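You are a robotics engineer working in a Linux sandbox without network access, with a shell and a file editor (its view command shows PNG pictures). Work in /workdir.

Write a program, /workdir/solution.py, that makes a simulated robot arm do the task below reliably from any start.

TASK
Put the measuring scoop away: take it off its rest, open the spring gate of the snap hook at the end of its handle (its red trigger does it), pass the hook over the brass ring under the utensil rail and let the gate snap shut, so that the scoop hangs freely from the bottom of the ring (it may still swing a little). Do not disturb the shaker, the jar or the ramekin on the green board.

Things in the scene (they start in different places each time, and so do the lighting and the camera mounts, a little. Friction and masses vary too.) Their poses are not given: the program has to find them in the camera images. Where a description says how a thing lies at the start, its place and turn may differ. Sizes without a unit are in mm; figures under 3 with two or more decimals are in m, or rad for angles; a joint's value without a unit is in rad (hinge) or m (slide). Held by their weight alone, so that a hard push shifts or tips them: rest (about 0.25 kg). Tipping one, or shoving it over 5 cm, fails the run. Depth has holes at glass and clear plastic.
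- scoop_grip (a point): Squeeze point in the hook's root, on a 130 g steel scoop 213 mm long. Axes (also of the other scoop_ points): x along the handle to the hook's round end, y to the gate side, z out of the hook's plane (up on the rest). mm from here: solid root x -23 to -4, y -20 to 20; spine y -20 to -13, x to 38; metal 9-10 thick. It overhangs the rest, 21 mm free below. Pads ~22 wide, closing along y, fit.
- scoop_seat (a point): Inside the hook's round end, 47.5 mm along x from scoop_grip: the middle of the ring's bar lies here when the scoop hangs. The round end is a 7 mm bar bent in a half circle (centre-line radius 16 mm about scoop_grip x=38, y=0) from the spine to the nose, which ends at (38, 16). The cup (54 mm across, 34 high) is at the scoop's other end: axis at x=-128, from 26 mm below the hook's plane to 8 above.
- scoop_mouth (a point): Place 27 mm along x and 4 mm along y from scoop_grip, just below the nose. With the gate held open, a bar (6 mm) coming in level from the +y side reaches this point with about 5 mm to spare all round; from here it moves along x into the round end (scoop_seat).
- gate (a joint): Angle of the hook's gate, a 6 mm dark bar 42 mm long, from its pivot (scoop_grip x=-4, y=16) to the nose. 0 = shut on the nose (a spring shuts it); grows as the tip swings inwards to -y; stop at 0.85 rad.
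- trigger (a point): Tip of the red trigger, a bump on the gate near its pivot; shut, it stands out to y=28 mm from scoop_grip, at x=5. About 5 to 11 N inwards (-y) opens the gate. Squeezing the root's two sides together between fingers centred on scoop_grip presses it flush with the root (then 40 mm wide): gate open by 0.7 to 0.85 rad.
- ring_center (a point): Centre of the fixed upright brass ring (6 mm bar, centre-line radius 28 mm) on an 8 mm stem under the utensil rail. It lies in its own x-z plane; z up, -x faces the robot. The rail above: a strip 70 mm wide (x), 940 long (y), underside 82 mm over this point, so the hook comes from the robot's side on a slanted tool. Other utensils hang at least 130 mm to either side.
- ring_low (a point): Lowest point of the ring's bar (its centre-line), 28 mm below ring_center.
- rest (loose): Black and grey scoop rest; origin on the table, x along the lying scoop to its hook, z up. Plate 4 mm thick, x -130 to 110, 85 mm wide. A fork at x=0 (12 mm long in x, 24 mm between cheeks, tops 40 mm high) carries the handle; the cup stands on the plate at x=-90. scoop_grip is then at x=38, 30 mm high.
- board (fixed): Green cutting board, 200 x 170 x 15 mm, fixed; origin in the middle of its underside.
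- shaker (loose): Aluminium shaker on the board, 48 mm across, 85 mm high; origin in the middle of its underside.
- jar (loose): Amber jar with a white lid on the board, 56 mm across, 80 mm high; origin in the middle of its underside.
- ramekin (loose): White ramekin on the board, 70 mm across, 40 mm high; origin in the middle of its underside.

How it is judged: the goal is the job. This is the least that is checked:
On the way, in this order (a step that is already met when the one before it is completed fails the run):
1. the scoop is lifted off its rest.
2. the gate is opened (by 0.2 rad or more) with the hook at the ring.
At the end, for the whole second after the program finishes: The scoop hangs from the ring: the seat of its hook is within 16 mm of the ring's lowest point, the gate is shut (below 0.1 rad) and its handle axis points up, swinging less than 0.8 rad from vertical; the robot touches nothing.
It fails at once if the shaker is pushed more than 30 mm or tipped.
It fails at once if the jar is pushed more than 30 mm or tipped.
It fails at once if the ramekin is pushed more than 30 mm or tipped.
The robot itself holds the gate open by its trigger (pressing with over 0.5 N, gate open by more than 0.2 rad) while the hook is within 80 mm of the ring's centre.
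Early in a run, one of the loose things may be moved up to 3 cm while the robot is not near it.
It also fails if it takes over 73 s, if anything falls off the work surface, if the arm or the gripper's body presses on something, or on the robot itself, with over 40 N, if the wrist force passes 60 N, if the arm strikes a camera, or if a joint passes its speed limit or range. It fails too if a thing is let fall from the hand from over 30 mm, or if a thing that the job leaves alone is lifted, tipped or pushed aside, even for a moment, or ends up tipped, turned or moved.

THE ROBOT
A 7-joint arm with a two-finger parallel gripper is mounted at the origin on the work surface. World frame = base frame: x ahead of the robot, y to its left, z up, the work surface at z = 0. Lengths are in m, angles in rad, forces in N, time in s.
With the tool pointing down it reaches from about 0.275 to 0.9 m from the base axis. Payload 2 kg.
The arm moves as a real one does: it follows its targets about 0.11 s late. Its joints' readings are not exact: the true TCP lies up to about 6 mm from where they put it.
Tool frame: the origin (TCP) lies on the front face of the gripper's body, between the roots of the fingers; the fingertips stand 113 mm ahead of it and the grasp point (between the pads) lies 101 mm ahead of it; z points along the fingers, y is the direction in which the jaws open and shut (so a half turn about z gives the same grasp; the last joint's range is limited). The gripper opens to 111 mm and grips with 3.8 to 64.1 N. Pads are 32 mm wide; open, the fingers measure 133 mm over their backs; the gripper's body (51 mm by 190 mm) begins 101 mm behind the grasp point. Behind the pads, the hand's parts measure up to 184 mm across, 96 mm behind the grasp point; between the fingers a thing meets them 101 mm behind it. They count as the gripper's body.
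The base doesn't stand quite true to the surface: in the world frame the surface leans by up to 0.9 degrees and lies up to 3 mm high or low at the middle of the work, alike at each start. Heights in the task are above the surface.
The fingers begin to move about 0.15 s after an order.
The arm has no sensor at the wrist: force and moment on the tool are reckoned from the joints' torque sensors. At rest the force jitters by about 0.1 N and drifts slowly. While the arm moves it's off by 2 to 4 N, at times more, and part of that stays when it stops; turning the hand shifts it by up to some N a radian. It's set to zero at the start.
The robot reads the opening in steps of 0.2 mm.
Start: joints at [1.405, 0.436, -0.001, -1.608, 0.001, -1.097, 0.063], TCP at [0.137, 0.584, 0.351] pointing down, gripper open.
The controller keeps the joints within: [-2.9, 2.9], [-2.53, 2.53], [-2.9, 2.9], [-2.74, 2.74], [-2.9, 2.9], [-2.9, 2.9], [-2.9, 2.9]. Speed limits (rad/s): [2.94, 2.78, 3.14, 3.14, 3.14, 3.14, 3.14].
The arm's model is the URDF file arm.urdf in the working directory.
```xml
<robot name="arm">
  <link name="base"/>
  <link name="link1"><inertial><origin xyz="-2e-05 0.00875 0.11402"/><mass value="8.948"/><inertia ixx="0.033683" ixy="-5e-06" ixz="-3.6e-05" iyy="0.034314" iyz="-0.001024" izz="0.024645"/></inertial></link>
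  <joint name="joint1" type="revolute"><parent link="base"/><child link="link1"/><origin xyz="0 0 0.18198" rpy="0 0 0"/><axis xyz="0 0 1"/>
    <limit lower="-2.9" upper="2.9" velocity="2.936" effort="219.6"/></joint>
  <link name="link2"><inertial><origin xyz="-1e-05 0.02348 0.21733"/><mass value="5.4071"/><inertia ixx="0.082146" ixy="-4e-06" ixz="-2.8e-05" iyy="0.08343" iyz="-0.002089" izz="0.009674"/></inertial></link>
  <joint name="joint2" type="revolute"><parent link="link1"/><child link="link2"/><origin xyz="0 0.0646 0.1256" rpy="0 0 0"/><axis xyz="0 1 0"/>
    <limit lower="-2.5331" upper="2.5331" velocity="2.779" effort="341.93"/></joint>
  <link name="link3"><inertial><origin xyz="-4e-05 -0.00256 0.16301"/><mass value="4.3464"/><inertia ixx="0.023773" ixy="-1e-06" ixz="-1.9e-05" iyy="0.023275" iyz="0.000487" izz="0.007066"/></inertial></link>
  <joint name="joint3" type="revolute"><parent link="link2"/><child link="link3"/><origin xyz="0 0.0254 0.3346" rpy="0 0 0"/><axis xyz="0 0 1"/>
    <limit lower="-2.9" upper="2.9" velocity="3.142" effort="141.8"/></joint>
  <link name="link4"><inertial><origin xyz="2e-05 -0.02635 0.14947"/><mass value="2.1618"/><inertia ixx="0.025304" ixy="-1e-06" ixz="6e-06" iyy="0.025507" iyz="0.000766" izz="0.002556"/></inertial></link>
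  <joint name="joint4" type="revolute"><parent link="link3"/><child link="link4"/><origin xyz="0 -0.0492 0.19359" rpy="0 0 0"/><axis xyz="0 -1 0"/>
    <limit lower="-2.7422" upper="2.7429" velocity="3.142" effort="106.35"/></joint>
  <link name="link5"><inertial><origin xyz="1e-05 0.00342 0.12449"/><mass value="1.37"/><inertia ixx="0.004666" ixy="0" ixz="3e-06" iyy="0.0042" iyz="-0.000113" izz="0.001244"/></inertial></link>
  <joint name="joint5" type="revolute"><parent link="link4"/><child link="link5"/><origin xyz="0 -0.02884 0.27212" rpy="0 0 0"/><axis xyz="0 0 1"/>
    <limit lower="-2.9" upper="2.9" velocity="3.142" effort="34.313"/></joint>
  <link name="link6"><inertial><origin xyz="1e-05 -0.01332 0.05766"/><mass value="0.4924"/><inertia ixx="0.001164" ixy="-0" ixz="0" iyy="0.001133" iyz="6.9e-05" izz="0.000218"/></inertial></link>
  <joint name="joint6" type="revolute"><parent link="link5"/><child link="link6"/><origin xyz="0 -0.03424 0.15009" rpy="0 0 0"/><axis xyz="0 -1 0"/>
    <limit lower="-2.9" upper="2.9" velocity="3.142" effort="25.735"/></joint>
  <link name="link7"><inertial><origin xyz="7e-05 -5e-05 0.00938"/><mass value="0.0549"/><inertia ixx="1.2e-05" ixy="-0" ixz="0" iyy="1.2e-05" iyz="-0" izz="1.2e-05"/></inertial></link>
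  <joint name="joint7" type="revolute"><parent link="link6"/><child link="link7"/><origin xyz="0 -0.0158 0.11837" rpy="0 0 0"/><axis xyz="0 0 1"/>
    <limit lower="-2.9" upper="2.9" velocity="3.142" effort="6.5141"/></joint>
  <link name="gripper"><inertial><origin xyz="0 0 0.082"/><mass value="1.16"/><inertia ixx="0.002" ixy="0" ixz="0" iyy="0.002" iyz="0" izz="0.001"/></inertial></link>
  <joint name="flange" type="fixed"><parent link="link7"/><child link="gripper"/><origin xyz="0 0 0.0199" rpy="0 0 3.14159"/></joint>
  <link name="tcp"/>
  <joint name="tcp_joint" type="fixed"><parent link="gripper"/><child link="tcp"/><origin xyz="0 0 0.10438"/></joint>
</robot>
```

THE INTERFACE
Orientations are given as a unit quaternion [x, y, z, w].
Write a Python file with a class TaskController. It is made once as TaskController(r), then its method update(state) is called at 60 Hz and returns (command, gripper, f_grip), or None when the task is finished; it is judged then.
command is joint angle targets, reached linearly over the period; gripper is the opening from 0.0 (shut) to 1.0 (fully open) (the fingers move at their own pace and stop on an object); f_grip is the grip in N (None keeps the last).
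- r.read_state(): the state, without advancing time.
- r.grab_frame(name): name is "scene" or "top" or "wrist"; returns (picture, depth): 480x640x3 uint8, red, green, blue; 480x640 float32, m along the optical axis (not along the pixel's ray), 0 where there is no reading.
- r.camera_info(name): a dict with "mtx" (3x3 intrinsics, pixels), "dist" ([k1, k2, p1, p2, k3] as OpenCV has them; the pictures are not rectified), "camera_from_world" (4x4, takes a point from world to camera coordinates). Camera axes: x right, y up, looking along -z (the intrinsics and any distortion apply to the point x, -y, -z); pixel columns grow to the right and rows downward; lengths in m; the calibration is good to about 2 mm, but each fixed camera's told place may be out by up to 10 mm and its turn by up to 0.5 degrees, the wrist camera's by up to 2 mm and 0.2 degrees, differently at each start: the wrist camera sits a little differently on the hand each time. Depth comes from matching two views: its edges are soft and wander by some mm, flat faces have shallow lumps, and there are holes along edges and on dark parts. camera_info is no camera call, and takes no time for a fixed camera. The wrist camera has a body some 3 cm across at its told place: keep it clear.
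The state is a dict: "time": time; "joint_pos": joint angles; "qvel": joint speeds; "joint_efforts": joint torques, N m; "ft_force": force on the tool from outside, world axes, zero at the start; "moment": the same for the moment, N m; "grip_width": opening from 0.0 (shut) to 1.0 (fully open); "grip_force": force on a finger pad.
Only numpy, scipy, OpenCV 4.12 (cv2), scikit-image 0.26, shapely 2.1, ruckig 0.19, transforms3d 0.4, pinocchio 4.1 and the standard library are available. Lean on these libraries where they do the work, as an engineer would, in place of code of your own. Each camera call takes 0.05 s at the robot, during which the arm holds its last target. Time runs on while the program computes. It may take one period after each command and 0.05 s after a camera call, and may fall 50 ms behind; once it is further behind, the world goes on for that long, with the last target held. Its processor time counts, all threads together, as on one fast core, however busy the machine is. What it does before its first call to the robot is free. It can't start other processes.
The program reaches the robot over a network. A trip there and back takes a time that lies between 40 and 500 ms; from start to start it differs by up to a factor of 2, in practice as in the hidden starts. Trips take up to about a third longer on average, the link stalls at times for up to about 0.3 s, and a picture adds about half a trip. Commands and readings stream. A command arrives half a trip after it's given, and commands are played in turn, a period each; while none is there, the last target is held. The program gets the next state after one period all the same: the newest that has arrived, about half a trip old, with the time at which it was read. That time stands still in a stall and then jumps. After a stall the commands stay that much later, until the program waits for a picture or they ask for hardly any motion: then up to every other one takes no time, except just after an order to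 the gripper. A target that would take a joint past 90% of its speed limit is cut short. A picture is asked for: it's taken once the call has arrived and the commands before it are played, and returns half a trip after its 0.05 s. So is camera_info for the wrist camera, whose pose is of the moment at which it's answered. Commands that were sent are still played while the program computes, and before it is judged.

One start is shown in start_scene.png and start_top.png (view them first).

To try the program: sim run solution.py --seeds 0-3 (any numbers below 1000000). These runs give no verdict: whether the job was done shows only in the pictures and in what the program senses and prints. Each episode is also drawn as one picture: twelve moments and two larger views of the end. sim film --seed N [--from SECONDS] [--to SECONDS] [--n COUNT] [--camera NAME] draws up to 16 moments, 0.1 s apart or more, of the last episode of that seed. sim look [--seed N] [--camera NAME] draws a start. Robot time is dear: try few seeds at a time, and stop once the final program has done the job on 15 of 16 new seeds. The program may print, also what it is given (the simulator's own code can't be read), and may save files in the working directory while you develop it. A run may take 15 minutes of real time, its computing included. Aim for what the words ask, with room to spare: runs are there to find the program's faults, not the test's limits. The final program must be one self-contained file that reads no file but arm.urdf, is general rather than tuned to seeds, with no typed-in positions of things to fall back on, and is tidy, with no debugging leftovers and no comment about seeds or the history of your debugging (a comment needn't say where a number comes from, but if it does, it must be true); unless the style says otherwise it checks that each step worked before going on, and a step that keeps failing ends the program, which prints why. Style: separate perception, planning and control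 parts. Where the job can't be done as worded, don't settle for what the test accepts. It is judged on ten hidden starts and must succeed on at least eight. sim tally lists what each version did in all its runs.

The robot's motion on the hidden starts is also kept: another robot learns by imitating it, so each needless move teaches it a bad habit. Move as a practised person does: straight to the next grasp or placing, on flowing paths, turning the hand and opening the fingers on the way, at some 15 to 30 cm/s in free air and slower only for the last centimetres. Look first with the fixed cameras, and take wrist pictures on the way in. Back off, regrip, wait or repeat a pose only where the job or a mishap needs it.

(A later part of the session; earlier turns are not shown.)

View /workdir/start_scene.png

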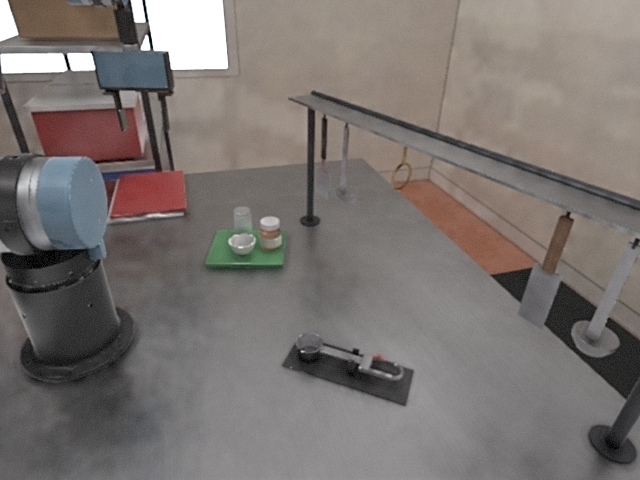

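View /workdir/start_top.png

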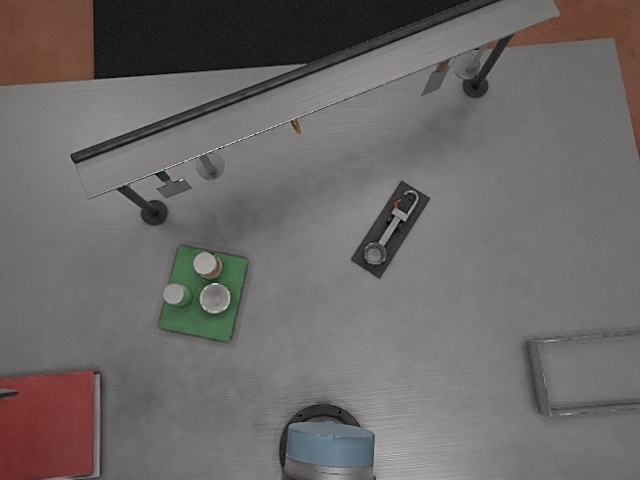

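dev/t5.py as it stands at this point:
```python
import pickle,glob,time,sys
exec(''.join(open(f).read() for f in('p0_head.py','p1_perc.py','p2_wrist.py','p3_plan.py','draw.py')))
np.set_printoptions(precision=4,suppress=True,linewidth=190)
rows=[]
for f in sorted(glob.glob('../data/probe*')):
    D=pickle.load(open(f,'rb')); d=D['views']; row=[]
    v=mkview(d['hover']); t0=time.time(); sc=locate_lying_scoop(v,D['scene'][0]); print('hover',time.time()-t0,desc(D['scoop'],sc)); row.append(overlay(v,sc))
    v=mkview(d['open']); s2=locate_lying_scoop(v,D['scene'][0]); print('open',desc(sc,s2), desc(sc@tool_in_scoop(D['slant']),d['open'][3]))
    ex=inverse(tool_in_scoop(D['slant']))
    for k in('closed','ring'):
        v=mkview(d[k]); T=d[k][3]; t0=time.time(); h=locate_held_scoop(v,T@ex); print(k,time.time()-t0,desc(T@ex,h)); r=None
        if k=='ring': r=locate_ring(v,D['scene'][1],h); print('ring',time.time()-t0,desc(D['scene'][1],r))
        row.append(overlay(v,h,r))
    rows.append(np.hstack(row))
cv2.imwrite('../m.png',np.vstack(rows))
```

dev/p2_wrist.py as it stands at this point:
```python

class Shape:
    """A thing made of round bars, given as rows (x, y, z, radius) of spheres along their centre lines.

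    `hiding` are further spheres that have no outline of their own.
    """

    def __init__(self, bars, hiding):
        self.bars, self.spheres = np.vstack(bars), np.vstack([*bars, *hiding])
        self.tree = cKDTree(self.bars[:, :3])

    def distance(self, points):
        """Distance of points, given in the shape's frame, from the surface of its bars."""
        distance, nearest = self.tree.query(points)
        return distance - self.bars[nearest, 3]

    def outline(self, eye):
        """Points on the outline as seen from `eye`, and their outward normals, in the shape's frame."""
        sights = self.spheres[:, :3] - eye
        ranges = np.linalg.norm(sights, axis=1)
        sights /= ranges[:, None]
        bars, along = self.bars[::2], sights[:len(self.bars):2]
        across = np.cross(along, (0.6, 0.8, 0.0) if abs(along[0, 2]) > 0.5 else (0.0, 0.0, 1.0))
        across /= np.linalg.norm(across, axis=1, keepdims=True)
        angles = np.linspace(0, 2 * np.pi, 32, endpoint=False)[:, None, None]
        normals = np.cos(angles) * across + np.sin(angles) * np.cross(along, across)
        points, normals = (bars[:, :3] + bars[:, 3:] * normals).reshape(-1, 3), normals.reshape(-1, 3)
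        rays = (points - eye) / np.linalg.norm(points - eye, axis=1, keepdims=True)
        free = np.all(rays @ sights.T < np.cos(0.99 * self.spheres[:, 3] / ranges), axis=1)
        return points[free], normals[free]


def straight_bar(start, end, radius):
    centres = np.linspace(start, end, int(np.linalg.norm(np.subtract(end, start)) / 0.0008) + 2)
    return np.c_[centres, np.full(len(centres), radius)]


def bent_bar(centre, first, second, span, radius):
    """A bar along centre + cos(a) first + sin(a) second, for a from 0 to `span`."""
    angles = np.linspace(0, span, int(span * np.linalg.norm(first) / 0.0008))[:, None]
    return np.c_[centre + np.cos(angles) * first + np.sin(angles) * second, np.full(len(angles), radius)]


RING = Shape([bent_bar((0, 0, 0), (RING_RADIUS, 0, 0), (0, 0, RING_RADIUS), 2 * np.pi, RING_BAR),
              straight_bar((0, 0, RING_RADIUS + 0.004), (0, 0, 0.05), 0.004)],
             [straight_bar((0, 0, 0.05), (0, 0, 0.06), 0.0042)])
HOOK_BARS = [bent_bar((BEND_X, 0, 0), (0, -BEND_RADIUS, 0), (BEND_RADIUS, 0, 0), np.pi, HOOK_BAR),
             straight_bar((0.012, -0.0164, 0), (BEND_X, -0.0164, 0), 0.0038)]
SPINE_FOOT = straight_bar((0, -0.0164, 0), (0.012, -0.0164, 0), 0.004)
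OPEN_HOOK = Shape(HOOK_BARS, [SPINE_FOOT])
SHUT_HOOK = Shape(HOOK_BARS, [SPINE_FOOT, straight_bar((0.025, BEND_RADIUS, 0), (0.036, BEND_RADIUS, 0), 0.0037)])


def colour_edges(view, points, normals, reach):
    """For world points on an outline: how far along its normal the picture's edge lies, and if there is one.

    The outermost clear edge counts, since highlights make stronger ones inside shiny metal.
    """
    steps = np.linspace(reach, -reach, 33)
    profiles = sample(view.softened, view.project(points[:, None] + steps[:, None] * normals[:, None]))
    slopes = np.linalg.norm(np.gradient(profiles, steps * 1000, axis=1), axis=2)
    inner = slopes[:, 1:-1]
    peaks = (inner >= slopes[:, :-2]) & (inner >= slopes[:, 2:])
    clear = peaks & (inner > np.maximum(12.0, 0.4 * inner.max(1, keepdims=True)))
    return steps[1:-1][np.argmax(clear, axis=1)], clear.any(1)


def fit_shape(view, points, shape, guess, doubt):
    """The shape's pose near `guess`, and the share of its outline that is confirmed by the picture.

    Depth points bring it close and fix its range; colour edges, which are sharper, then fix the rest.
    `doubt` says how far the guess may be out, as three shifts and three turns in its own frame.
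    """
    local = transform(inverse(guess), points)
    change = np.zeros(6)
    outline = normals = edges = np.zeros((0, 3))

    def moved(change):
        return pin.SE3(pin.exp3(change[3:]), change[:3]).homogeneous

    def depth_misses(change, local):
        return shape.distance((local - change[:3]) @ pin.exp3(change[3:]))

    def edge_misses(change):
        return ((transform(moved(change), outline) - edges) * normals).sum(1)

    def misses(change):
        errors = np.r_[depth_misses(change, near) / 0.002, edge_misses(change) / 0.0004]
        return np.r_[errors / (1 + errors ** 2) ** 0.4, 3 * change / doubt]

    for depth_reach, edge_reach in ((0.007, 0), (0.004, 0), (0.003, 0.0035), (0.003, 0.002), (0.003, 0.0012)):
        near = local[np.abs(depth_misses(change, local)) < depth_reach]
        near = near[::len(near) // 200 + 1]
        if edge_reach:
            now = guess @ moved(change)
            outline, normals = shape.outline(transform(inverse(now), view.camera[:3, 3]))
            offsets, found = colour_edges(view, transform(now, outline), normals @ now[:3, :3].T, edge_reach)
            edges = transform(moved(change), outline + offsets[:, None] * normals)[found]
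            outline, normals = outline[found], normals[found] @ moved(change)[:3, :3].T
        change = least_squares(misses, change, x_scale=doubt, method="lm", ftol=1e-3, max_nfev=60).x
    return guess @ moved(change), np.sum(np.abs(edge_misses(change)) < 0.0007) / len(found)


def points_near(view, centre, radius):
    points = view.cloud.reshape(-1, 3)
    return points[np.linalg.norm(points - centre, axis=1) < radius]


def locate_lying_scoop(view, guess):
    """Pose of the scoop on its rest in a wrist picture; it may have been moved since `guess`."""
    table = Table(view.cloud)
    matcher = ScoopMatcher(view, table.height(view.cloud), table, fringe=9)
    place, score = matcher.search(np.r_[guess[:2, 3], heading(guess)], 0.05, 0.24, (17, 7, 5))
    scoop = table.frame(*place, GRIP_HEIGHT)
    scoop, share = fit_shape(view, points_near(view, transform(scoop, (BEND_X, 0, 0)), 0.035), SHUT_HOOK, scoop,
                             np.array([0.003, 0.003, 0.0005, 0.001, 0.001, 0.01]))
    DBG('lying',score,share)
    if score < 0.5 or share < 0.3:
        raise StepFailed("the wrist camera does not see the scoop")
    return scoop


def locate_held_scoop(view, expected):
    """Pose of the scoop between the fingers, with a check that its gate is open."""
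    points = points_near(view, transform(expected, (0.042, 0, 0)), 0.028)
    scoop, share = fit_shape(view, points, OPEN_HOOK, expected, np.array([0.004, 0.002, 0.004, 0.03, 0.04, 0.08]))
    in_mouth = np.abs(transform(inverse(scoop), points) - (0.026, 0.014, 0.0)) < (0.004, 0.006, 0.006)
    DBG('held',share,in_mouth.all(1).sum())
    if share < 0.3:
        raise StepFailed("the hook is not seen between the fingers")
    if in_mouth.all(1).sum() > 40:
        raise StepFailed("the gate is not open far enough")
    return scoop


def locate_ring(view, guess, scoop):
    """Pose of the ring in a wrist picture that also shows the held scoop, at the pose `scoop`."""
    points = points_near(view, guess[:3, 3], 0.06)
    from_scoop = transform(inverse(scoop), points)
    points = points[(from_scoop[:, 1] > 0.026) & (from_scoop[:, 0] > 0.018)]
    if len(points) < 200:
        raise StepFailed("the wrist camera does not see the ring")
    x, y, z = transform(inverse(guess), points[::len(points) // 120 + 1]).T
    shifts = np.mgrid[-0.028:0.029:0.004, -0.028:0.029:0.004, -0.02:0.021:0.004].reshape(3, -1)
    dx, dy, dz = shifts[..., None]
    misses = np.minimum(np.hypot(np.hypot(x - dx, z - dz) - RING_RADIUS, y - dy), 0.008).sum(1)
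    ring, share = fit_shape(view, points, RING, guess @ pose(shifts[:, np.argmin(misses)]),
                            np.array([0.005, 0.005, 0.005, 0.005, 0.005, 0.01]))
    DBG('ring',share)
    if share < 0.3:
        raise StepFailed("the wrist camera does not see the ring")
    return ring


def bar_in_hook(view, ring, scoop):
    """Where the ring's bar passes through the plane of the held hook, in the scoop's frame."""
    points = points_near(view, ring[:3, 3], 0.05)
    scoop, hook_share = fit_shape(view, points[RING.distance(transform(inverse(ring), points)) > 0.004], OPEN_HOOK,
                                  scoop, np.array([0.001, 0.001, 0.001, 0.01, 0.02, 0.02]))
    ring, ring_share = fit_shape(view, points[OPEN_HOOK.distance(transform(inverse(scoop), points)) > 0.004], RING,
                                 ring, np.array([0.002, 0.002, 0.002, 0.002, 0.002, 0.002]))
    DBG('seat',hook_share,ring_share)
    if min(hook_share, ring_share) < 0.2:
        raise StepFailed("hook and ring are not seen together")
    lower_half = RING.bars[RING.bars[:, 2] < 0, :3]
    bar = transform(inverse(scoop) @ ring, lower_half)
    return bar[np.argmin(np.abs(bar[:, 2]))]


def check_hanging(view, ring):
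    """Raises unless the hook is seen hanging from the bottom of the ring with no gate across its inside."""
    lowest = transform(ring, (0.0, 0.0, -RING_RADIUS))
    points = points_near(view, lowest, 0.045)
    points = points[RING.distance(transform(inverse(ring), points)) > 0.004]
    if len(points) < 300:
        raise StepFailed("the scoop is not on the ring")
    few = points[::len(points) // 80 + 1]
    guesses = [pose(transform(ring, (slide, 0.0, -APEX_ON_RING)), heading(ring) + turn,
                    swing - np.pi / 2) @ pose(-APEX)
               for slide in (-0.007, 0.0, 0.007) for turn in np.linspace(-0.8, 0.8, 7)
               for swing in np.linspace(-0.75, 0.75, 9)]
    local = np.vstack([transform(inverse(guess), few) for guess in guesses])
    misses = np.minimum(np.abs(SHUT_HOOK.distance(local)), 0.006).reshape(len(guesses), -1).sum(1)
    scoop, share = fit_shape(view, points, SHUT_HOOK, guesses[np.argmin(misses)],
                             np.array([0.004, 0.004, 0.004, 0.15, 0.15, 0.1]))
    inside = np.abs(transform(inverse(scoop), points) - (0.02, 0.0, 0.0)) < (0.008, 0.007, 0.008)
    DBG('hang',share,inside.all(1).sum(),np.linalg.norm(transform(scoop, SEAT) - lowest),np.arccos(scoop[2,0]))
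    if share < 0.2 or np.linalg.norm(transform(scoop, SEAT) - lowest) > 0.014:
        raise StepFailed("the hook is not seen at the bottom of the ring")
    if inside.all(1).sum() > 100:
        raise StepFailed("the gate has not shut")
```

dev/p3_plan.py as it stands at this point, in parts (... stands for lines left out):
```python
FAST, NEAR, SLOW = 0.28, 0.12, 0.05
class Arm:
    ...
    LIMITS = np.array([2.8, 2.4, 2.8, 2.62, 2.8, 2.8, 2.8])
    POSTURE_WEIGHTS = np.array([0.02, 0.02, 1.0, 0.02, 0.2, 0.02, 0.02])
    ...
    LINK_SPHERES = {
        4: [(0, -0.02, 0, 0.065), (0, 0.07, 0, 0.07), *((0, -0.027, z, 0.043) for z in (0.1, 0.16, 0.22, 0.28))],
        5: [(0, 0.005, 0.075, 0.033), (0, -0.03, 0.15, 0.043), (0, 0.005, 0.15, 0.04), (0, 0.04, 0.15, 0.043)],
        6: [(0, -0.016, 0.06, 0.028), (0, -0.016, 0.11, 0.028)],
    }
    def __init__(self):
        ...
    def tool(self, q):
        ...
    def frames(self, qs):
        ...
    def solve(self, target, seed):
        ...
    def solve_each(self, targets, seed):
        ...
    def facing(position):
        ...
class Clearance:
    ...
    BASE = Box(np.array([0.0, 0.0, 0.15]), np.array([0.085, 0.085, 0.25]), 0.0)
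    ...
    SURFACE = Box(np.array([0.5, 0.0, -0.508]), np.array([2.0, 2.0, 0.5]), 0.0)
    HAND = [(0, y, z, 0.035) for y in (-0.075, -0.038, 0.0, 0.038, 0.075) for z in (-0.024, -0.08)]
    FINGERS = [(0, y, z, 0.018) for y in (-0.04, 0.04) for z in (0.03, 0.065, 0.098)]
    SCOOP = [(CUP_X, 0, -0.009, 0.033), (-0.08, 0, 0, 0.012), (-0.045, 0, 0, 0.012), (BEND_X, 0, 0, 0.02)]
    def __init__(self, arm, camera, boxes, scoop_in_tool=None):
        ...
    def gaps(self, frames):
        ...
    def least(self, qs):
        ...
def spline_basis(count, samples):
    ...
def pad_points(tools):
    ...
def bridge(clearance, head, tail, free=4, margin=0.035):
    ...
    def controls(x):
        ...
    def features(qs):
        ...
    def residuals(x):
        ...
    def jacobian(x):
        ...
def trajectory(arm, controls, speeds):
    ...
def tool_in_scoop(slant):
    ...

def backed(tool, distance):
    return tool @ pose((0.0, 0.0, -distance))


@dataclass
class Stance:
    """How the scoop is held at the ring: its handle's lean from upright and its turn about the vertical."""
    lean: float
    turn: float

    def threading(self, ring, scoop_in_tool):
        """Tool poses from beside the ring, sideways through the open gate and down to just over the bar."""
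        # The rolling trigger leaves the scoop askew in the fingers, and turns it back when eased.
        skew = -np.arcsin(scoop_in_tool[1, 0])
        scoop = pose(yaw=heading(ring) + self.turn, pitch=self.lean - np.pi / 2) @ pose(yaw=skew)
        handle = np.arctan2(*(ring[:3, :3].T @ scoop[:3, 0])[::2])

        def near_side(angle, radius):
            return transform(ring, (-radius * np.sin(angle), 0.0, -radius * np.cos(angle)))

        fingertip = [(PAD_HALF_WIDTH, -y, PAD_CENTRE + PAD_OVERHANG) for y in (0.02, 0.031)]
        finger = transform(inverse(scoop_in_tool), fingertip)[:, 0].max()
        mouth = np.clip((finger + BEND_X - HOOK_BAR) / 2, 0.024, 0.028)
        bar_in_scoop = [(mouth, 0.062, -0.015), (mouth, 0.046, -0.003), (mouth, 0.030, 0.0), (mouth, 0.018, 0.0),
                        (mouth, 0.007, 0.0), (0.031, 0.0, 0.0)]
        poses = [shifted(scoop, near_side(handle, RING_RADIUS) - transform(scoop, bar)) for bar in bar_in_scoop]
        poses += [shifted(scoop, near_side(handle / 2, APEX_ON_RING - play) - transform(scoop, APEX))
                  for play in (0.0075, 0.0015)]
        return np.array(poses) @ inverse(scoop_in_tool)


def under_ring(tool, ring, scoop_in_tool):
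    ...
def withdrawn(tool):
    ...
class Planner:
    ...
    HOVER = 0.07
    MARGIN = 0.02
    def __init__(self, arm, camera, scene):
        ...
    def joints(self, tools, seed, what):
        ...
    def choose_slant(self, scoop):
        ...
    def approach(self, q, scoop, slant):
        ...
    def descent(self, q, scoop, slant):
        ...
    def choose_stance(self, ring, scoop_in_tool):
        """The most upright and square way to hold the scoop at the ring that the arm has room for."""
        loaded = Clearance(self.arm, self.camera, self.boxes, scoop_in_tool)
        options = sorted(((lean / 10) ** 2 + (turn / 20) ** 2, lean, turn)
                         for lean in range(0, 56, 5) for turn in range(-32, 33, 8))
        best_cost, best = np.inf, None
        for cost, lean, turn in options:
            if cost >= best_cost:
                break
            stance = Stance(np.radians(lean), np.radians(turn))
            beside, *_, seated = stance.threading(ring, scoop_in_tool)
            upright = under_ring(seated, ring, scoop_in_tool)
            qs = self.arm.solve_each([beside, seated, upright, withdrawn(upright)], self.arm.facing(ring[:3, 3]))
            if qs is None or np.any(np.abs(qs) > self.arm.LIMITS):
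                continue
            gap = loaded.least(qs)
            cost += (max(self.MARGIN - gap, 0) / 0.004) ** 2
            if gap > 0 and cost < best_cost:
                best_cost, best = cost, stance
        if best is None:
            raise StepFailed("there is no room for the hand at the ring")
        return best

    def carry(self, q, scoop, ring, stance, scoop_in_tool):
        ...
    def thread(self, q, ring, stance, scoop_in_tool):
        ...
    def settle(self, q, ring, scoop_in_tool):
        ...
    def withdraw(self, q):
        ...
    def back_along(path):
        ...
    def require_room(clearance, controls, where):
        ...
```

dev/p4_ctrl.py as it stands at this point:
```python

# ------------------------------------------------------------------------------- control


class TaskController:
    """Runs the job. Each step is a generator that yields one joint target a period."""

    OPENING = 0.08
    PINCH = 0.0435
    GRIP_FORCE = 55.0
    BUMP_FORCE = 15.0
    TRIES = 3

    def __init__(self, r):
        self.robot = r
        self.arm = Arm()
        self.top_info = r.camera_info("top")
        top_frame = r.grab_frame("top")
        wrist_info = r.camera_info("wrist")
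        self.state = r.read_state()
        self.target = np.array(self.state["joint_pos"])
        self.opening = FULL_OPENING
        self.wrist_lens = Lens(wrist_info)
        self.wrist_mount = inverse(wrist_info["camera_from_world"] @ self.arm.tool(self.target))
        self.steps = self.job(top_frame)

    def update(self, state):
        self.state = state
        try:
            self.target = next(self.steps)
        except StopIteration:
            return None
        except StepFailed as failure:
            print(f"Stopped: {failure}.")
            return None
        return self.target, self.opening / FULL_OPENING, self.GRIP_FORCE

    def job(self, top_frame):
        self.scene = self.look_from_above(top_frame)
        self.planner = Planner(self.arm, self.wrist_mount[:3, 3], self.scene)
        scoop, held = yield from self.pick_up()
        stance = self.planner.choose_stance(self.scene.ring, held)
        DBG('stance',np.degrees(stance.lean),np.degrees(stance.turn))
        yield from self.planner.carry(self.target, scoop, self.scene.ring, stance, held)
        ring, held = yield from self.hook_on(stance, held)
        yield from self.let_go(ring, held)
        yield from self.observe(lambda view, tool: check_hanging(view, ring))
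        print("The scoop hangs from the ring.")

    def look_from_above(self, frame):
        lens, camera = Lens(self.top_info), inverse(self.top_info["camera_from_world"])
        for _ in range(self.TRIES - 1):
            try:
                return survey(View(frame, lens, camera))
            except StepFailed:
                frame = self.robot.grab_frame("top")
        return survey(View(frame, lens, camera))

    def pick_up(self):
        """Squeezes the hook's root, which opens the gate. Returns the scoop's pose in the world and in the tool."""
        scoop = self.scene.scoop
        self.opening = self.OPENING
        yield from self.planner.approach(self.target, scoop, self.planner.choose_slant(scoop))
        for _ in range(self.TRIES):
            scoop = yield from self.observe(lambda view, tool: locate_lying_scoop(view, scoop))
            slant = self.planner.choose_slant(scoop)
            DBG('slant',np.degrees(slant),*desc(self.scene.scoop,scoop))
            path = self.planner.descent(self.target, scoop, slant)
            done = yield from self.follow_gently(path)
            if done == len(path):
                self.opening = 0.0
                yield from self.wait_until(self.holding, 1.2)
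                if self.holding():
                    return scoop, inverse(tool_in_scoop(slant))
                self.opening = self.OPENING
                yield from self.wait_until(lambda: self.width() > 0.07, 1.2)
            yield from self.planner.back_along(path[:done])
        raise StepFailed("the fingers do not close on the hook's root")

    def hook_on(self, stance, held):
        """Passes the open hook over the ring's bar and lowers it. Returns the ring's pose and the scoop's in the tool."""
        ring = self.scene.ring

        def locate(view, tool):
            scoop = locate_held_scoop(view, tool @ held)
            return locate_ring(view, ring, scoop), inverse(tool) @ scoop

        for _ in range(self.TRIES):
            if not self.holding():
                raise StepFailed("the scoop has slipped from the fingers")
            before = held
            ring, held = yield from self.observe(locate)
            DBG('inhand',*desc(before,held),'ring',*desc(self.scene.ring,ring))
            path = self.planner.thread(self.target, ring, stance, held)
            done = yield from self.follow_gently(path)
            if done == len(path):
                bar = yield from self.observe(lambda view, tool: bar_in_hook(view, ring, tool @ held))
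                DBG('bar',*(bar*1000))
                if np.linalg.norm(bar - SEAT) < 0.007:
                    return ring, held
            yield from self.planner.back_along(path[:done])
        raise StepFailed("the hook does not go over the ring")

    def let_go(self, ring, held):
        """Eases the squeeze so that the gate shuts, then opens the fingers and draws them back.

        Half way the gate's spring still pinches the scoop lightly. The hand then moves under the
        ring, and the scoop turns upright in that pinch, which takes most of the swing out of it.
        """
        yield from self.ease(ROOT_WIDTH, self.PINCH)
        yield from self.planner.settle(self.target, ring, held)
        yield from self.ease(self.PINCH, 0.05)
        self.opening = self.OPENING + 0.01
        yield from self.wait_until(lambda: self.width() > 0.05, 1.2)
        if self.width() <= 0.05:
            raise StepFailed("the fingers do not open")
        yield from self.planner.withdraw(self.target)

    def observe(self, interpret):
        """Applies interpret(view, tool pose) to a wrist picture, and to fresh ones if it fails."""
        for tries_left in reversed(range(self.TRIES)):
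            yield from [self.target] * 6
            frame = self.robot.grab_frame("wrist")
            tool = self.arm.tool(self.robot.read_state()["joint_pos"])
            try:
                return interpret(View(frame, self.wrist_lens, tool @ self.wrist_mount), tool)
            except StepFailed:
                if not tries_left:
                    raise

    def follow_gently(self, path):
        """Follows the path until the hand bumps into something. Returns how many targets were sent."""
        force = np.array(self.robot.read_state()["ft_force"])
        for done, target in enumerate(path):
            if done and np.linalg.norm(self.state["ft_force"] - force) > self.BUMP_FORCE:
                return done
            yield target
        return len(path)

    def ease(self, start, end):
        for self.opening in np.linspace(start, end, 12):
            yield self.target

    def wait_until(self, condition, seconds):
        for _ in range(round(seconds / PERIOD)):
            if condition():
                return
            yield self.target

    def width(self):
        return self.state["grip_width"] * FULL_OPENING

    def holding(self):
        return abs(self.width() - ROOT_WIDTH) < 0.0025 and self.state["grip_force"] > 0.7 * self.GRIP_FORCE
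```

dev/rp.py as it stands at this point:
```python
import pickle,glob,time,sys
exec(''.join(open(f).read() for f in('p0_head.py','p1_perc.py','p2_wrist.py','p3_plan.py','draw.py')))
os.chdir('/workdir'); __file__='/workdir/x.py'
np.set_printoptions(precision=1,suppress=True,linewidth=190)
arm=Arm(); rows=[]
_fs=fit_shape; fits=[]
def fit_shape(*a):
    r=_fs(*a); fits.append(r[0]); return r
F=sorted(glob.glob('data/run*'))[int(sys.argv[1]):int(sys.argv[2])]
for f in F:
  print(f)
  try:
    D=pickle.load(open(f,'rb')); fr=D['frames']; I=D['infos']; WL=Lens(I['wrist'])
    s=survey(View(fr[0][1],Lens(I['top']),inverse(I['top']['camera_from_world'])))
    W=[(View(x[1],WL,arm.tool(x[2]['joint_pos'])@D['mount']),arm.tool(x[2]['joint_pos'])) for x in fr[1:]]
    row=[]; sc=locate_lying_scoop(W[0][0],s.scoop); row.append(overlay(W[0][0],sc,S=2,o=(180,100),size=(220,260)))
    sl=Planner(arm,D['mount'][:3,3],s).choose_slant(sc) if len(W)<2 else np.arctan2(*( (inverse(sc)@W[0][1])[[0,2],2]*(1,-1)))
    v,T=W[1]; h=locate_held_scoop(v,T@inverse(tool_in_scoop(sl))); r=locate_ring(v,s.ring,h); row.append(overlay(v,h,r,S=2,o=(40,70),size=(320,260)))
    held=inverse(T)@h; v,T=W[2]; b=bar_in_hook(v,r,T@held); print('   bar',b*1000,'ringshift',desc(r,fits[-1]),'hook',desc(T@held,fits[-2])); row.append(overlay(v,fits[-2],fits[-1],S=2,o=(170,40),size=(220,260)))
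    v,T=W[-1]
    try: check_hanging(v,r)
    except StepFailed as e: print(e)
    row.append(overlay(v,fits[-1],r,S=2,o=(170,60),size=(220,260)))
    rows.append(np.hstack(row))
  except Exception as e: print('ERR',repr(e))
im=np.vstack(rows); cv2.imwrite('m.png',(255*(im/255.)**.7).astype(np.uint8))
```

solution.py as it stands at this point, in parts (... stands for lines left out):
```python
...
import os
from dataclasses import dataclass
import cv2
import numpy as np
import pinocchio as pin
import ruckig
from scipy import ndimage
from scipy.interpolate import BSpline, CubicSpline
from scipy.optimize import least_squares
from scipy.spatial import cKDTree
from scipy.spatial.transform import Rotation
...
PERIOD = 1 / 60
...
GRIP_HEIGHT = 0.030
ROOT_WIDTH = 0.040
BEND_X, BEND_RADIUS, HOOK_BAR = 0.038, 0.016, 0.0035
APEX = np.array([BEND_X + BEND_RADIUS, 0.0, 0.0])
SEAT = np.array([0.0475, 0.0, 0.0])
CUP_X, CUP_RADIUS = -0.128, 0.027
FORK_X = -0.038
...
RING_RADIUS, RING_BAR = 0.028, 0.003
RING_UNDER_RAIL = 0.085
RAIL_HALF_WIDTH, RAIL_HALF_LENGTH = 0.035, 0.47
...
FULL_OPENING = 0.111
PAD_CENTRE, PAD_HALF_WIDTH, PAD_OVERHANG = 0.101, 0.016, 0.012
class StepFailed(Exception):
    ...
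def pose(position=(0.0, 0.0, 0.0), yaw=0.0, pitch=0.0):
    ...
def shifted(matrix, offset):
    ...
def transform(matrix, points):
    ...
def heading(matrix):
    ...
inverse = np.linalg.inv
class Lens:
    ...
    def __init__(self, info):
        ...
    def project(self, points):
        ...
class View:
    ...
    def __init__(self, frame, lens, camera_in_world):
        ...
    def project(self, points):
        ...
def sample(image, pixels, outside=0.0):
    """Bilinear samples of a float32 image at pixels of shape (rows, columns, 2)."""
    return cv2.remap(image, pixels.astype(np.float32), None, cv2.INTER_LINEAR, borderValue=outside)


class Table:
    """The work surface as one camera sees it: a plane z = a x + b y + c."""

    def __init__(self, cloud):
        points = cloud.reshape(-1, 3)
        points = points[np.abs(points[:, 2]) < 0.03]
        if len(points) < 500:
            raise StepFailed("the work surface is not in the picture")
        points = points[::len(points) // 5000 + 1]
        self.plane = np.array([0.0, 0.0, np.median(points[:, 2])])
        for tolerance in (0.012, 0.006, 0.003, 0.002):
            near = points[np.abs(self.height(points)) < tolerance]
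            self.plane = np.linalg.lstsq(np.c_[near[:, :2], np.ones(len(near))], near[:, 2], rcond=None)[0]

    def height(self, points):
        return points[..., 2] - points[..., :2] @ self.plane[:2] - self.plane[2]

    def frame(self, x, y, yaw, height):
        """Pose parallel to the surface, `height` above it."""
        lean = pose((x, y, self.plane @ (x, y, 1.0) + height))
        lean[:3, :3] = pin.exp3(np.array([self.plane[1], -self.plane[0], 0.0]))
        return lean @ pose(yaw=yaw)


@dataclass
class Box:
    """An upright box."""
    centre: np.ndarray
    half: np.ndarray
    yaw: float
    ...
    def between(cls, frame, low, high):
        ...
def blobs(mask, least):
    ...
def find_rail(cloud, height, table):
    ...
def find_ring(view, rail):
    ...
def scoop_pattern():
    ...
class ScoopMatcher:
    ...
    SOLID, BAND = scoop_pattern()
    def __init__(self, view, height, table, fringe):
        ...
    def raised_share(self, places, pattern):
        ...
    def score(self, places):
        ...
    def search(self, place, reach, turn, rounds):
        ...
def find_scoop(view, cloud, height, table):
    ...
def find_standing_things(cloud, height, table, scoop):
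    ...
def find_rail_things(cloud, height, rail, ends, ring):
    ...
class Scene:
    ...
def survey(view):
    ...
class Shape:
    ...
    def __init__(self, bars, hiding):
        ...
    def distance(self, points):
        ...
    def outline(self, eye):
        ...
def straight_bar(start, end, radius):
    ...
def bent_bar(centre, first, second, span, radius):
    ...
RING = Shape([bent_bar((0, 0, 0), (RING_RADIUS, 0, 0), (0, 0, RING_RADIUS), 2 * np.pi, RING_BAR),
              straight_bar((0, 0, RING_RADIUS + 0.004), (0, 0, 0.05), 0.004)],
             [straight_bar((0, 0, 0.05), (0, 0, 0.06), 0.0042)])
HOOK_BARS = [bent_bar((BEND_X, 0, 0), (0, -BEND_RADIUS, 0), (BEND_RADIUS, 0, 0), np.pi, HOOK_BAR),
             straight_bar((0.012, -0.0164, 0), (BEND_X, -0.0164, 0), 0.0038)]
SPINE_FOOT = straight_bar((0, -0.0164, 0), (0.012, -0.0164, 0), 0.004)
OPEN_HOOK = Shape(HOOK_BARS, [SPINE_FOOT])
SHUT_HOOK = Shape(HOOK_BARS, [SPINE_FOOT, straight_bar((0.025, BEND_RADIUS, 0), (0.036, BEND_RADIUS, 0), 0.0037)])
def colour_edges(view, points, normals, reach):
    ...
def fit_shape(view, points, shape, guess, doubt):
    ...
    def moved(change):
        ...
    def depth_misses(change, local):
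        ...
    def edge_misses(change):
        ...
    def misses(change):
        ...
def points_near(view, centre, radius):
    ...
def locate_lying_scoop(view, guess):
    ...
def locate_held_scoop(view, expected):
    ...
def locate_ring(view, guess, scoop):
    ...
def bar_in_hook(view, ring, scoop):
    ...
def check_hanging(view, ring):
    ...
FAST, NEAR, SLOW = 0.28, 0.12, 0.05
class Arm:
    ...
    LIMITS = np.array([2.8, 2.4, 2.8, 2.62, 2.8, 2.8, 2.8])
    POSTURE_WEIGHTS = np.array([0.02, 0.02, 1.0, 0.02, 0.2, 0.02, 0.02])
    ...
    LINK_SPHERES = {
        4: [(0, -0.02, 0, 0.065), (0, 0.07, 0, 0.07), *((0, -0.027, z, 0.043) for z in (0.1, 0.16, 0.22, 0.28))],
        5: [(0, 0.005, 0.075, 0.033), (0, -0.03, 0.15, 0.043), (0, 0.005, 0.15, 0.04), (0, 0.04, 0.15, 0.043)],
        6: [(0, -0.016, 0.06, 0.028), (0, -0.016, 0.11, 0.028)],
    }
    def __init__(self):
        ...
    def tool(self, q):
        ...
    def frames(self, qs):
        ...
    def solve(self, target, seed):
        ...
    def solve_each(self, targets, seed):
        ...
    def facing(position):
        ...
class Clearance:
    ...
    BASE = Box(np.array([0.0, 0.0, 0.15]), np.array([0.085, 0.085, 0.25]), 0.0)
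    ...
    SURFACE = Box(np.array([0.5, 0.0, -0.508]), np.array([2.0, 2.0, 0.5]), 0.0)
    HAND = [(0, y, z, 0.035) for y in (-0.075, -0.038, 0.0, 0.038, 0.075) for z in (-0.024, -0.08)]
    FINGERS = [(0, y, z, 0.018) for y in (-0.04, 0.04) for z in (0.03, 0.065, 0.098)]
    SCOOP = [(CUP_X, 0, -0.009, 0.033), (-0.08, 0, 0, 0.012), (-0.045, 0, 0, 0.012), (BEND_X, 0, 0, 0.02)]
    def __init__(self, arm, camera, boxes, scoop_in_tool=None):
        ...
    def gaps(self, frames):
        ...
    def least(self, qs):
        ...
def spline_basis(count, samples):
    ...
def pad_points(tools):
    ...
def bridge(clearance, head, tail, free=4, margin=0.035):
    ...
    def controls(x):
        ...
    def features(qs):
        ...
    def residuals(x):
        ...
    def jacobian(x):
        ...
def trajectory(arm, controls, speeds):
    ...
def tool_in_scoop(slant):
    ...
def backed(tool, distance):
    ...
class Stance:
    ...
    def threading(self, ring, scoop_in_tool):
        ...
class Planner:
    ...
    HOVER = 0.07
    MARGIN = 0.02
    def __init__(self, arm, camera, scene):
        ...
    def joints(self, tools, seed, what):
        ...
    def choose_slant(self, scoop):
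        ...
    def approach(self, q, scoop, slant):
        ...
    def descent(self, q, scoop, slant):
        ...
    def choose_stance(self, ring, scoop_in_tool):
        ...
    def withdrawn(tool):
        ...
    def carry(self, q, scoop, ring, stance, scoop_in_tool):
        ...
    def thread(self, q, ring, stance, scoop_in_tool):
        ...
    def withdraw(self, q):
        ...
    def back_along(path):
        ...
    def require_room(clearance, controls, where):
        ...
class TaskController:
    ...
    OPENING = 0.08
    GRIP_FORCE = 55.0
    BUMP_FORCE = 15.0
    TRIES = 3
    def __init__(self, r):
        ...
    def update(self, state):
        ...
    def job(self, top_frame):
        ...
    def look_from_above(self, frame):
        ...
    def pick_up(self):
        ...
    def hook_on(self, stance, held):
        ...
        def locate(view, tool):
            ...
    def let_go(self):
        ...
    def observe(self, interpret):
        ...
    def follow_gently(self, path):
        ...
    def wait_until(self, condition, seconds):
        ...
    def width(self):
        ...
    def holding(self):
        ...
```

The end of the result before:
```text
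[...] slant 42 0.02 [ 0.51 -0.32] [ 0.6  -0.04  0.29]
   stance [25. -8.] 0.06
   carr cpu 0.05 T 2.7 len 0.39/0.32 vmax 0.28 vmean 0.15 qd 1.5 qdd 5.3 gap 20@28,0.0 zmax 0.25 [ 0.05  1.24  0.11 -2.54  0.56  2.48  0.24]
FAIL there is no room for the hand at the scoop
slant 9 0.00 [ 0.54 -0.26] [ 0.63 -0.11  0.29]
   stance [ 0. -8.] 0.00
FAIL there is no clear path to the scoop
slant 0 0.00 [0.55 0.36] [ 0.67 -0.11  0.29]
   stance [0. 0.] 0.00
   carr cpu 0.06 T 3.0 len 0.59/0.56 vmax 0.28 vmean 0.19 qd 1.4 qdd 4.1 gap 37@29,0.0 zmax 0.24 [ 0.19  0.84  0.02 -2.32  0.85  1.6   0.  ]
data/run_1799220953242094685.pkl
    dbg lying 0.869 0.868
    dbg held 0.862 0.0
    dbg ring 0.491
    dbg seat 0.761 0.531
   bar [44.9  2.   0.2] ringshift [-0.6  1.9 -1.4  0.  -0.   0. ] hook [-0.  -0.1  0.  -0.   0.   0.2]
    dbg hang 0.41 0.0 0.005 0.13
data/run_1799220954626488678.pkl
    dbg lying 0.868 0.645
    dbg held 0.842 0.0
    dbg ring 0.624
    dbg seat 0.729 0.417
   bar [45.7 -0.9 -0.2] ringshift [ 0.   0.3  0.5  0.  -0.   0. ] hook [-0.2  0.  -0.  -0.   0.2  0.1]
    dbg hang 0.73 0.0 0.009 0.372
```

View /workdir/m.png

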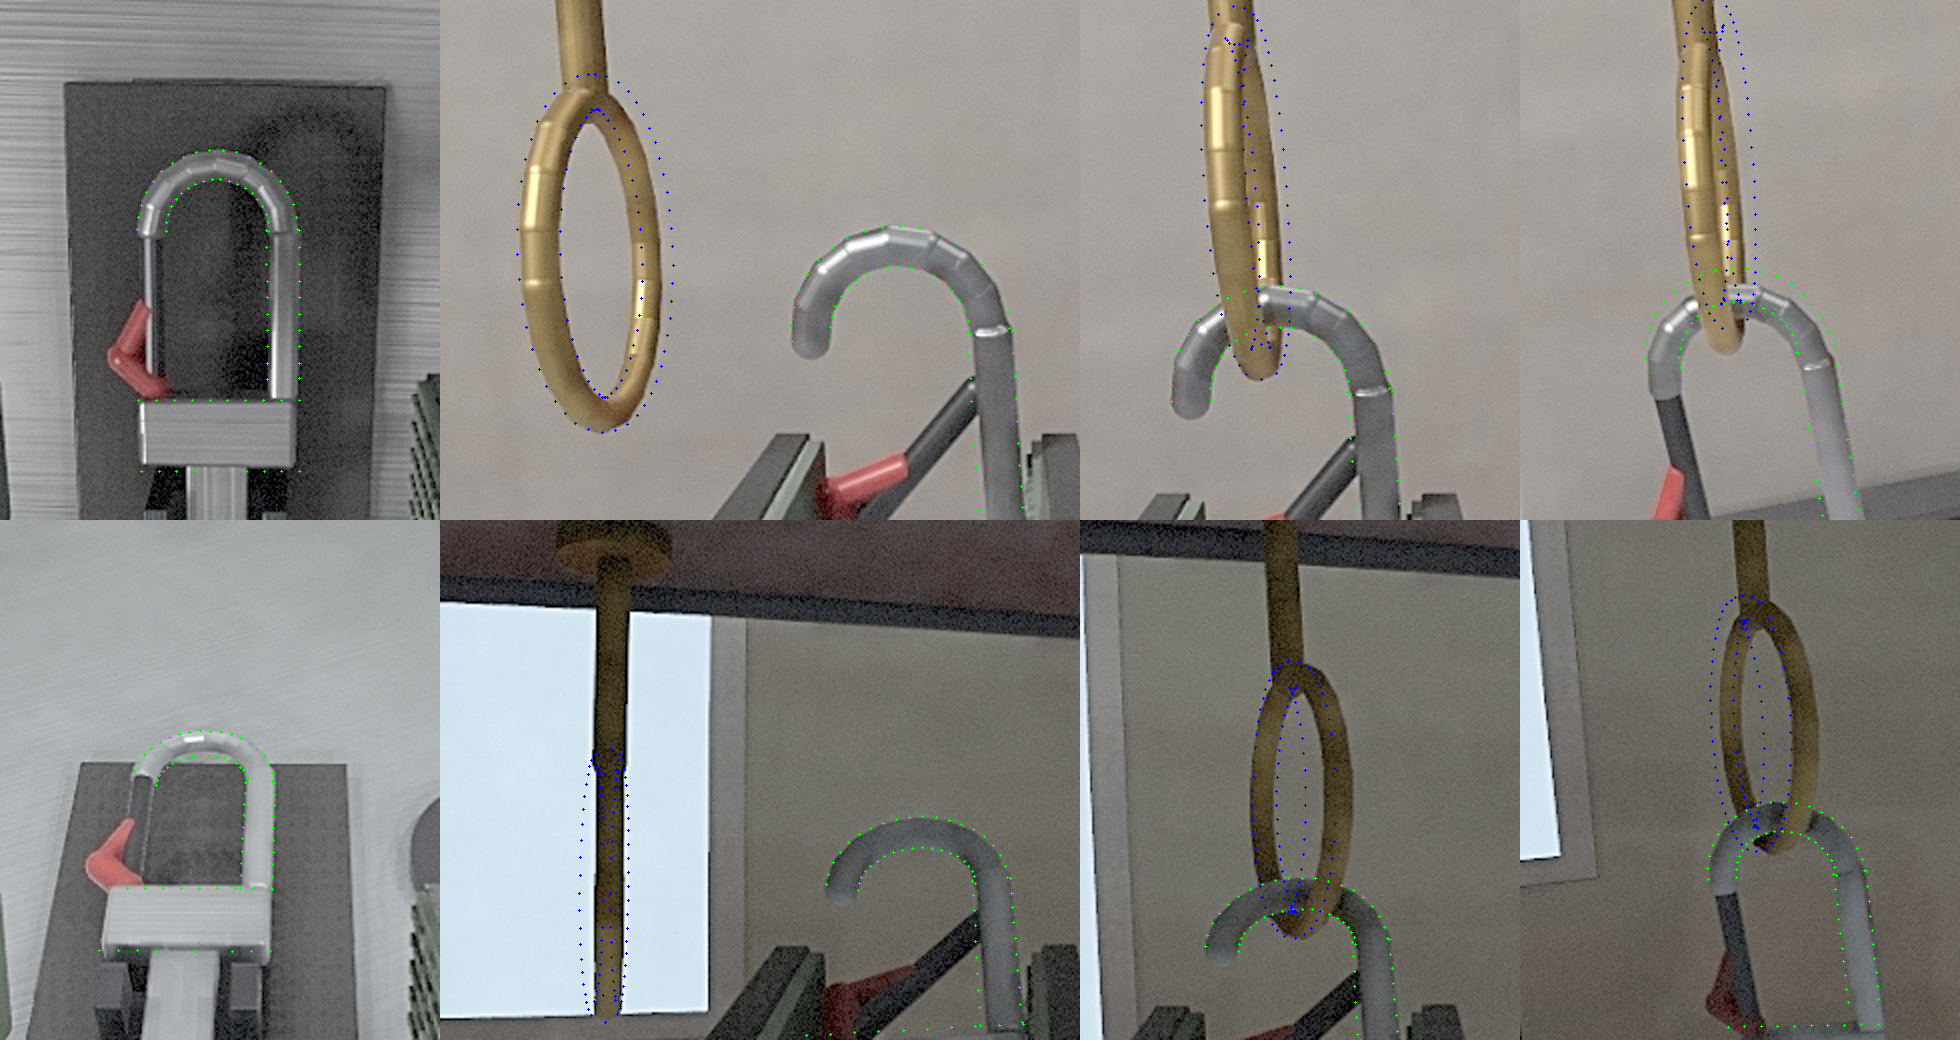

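```bash
cd /workdir/dev; python3 - <<'E'
s=open('p2_wrist.py').read()
s=s.replace("np.array([0.005, 0.005, 0.005, 0.005, 0.005, 0.01])","np.array([0.008, 0.008, 0.008, 0.02, 0.02, 0.15])")
s=s.replace("np.array([0.002, 0.002, 0.002, 0.002, 0.002, 0.002])","np.array([0.003, 0.003, 0.003, 0.01, 0.01, 0.02])")
s=s.replace("np.maximum(12.0,","np.maximum(8.0,")
s=s.replace("(0.003, 0.0035), (0.003, 0.002), (0.003, 0.0012))","(0.003, 0.0035), (0.003, 0.003), (0.003, 0.0015))")
open('p2_wrist.py','w').write(s)
s=open('p3_plan.py').read()
s=s.replace("its handle's lean from upright and its turn about the vertical","its handle's lean from upright, and the hand's heading").replace("    turn: float","    yaw: float").replace("yaw=heading(ring) + self.turn,","yaw=self.yaw,").replace("Stance(np.radians(lean), np.radians(turn))","Stance(np.radians(lean), heading(ring) + np.radians(turn))")
open('p3_plan.py','w').write(s)
for f,a,b in(('p4_ctrl.py','stance.turn','stance.yaw-heading(self.scene.ring)'),('t2.py','st.turn','st.yaw-heading(s.ring)'),('rp.py',"held=inverse(T)@h;","print('   ring',desc(s.ring,r)); held=inverse(T)@h;")):
    s=open(f).read().replace(a,b); open(f,'w').write(s)
E
OMP_NUM_THREADS=1 python3 rp.py 0 2; cp ../m.png ../m2.png; OMP_NUM_THREADS=1 python3 t5.py | grep ring
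```

View /workdir/m2.png

```text
data/run_1799220953242094685.pkl
    dbg lying 0.869 0.904
    dbg held 0.855 0.0
    dbg ring 0.822
   ring [-17.7  -8.2  -3.3  -0.2  -0.3   3.7]
    dbg seat 0.763 0.856
   bar [44.8  2.4 -0.3] ringshift [-0.1  1.8 -1.6 -0.1 -0.  -0.3] hook [-0.1 -0.2  0.  -0.   0.1  0.2]
    dbg hang 0.414 0.0 0.005 0.133
data/run_1799220954626488678.pkl
    dbg lying 0.868 0.693
    dbg held 0.899 0.0
    dbg ring 0.843
   ring [-5.   8.7 -2.4 -0.2  0.1  5.5]
    dbg seat 0.783 0.864
   bar [45.8 -3.3 -0.2] ringshift [-0.5 -0.9  0.2 -0.3  0.1 -0.1] hook [-0.1 -0.   0.  -0.   0.1  0.1]
    dbg hang 0.734 0.0 0.008 0.345
ring 0.03266263008117676 [-4.4  0.4  0.7 -0.4  0.5  5.8]
    dbg ring 0.746
ring 0.08124589920043945 [ 1.1 -3.5 -4.4 -0.2  0.2 -3.9]
ring 0.03203892707824707 [-5.6 -1.6 -0.8 -0.2  0.7  2.5]
    dbg ring 0.95
ring 0.08165431022644043 [-6.2  7.1  0.  -0.2  0.2 -0.2]
```

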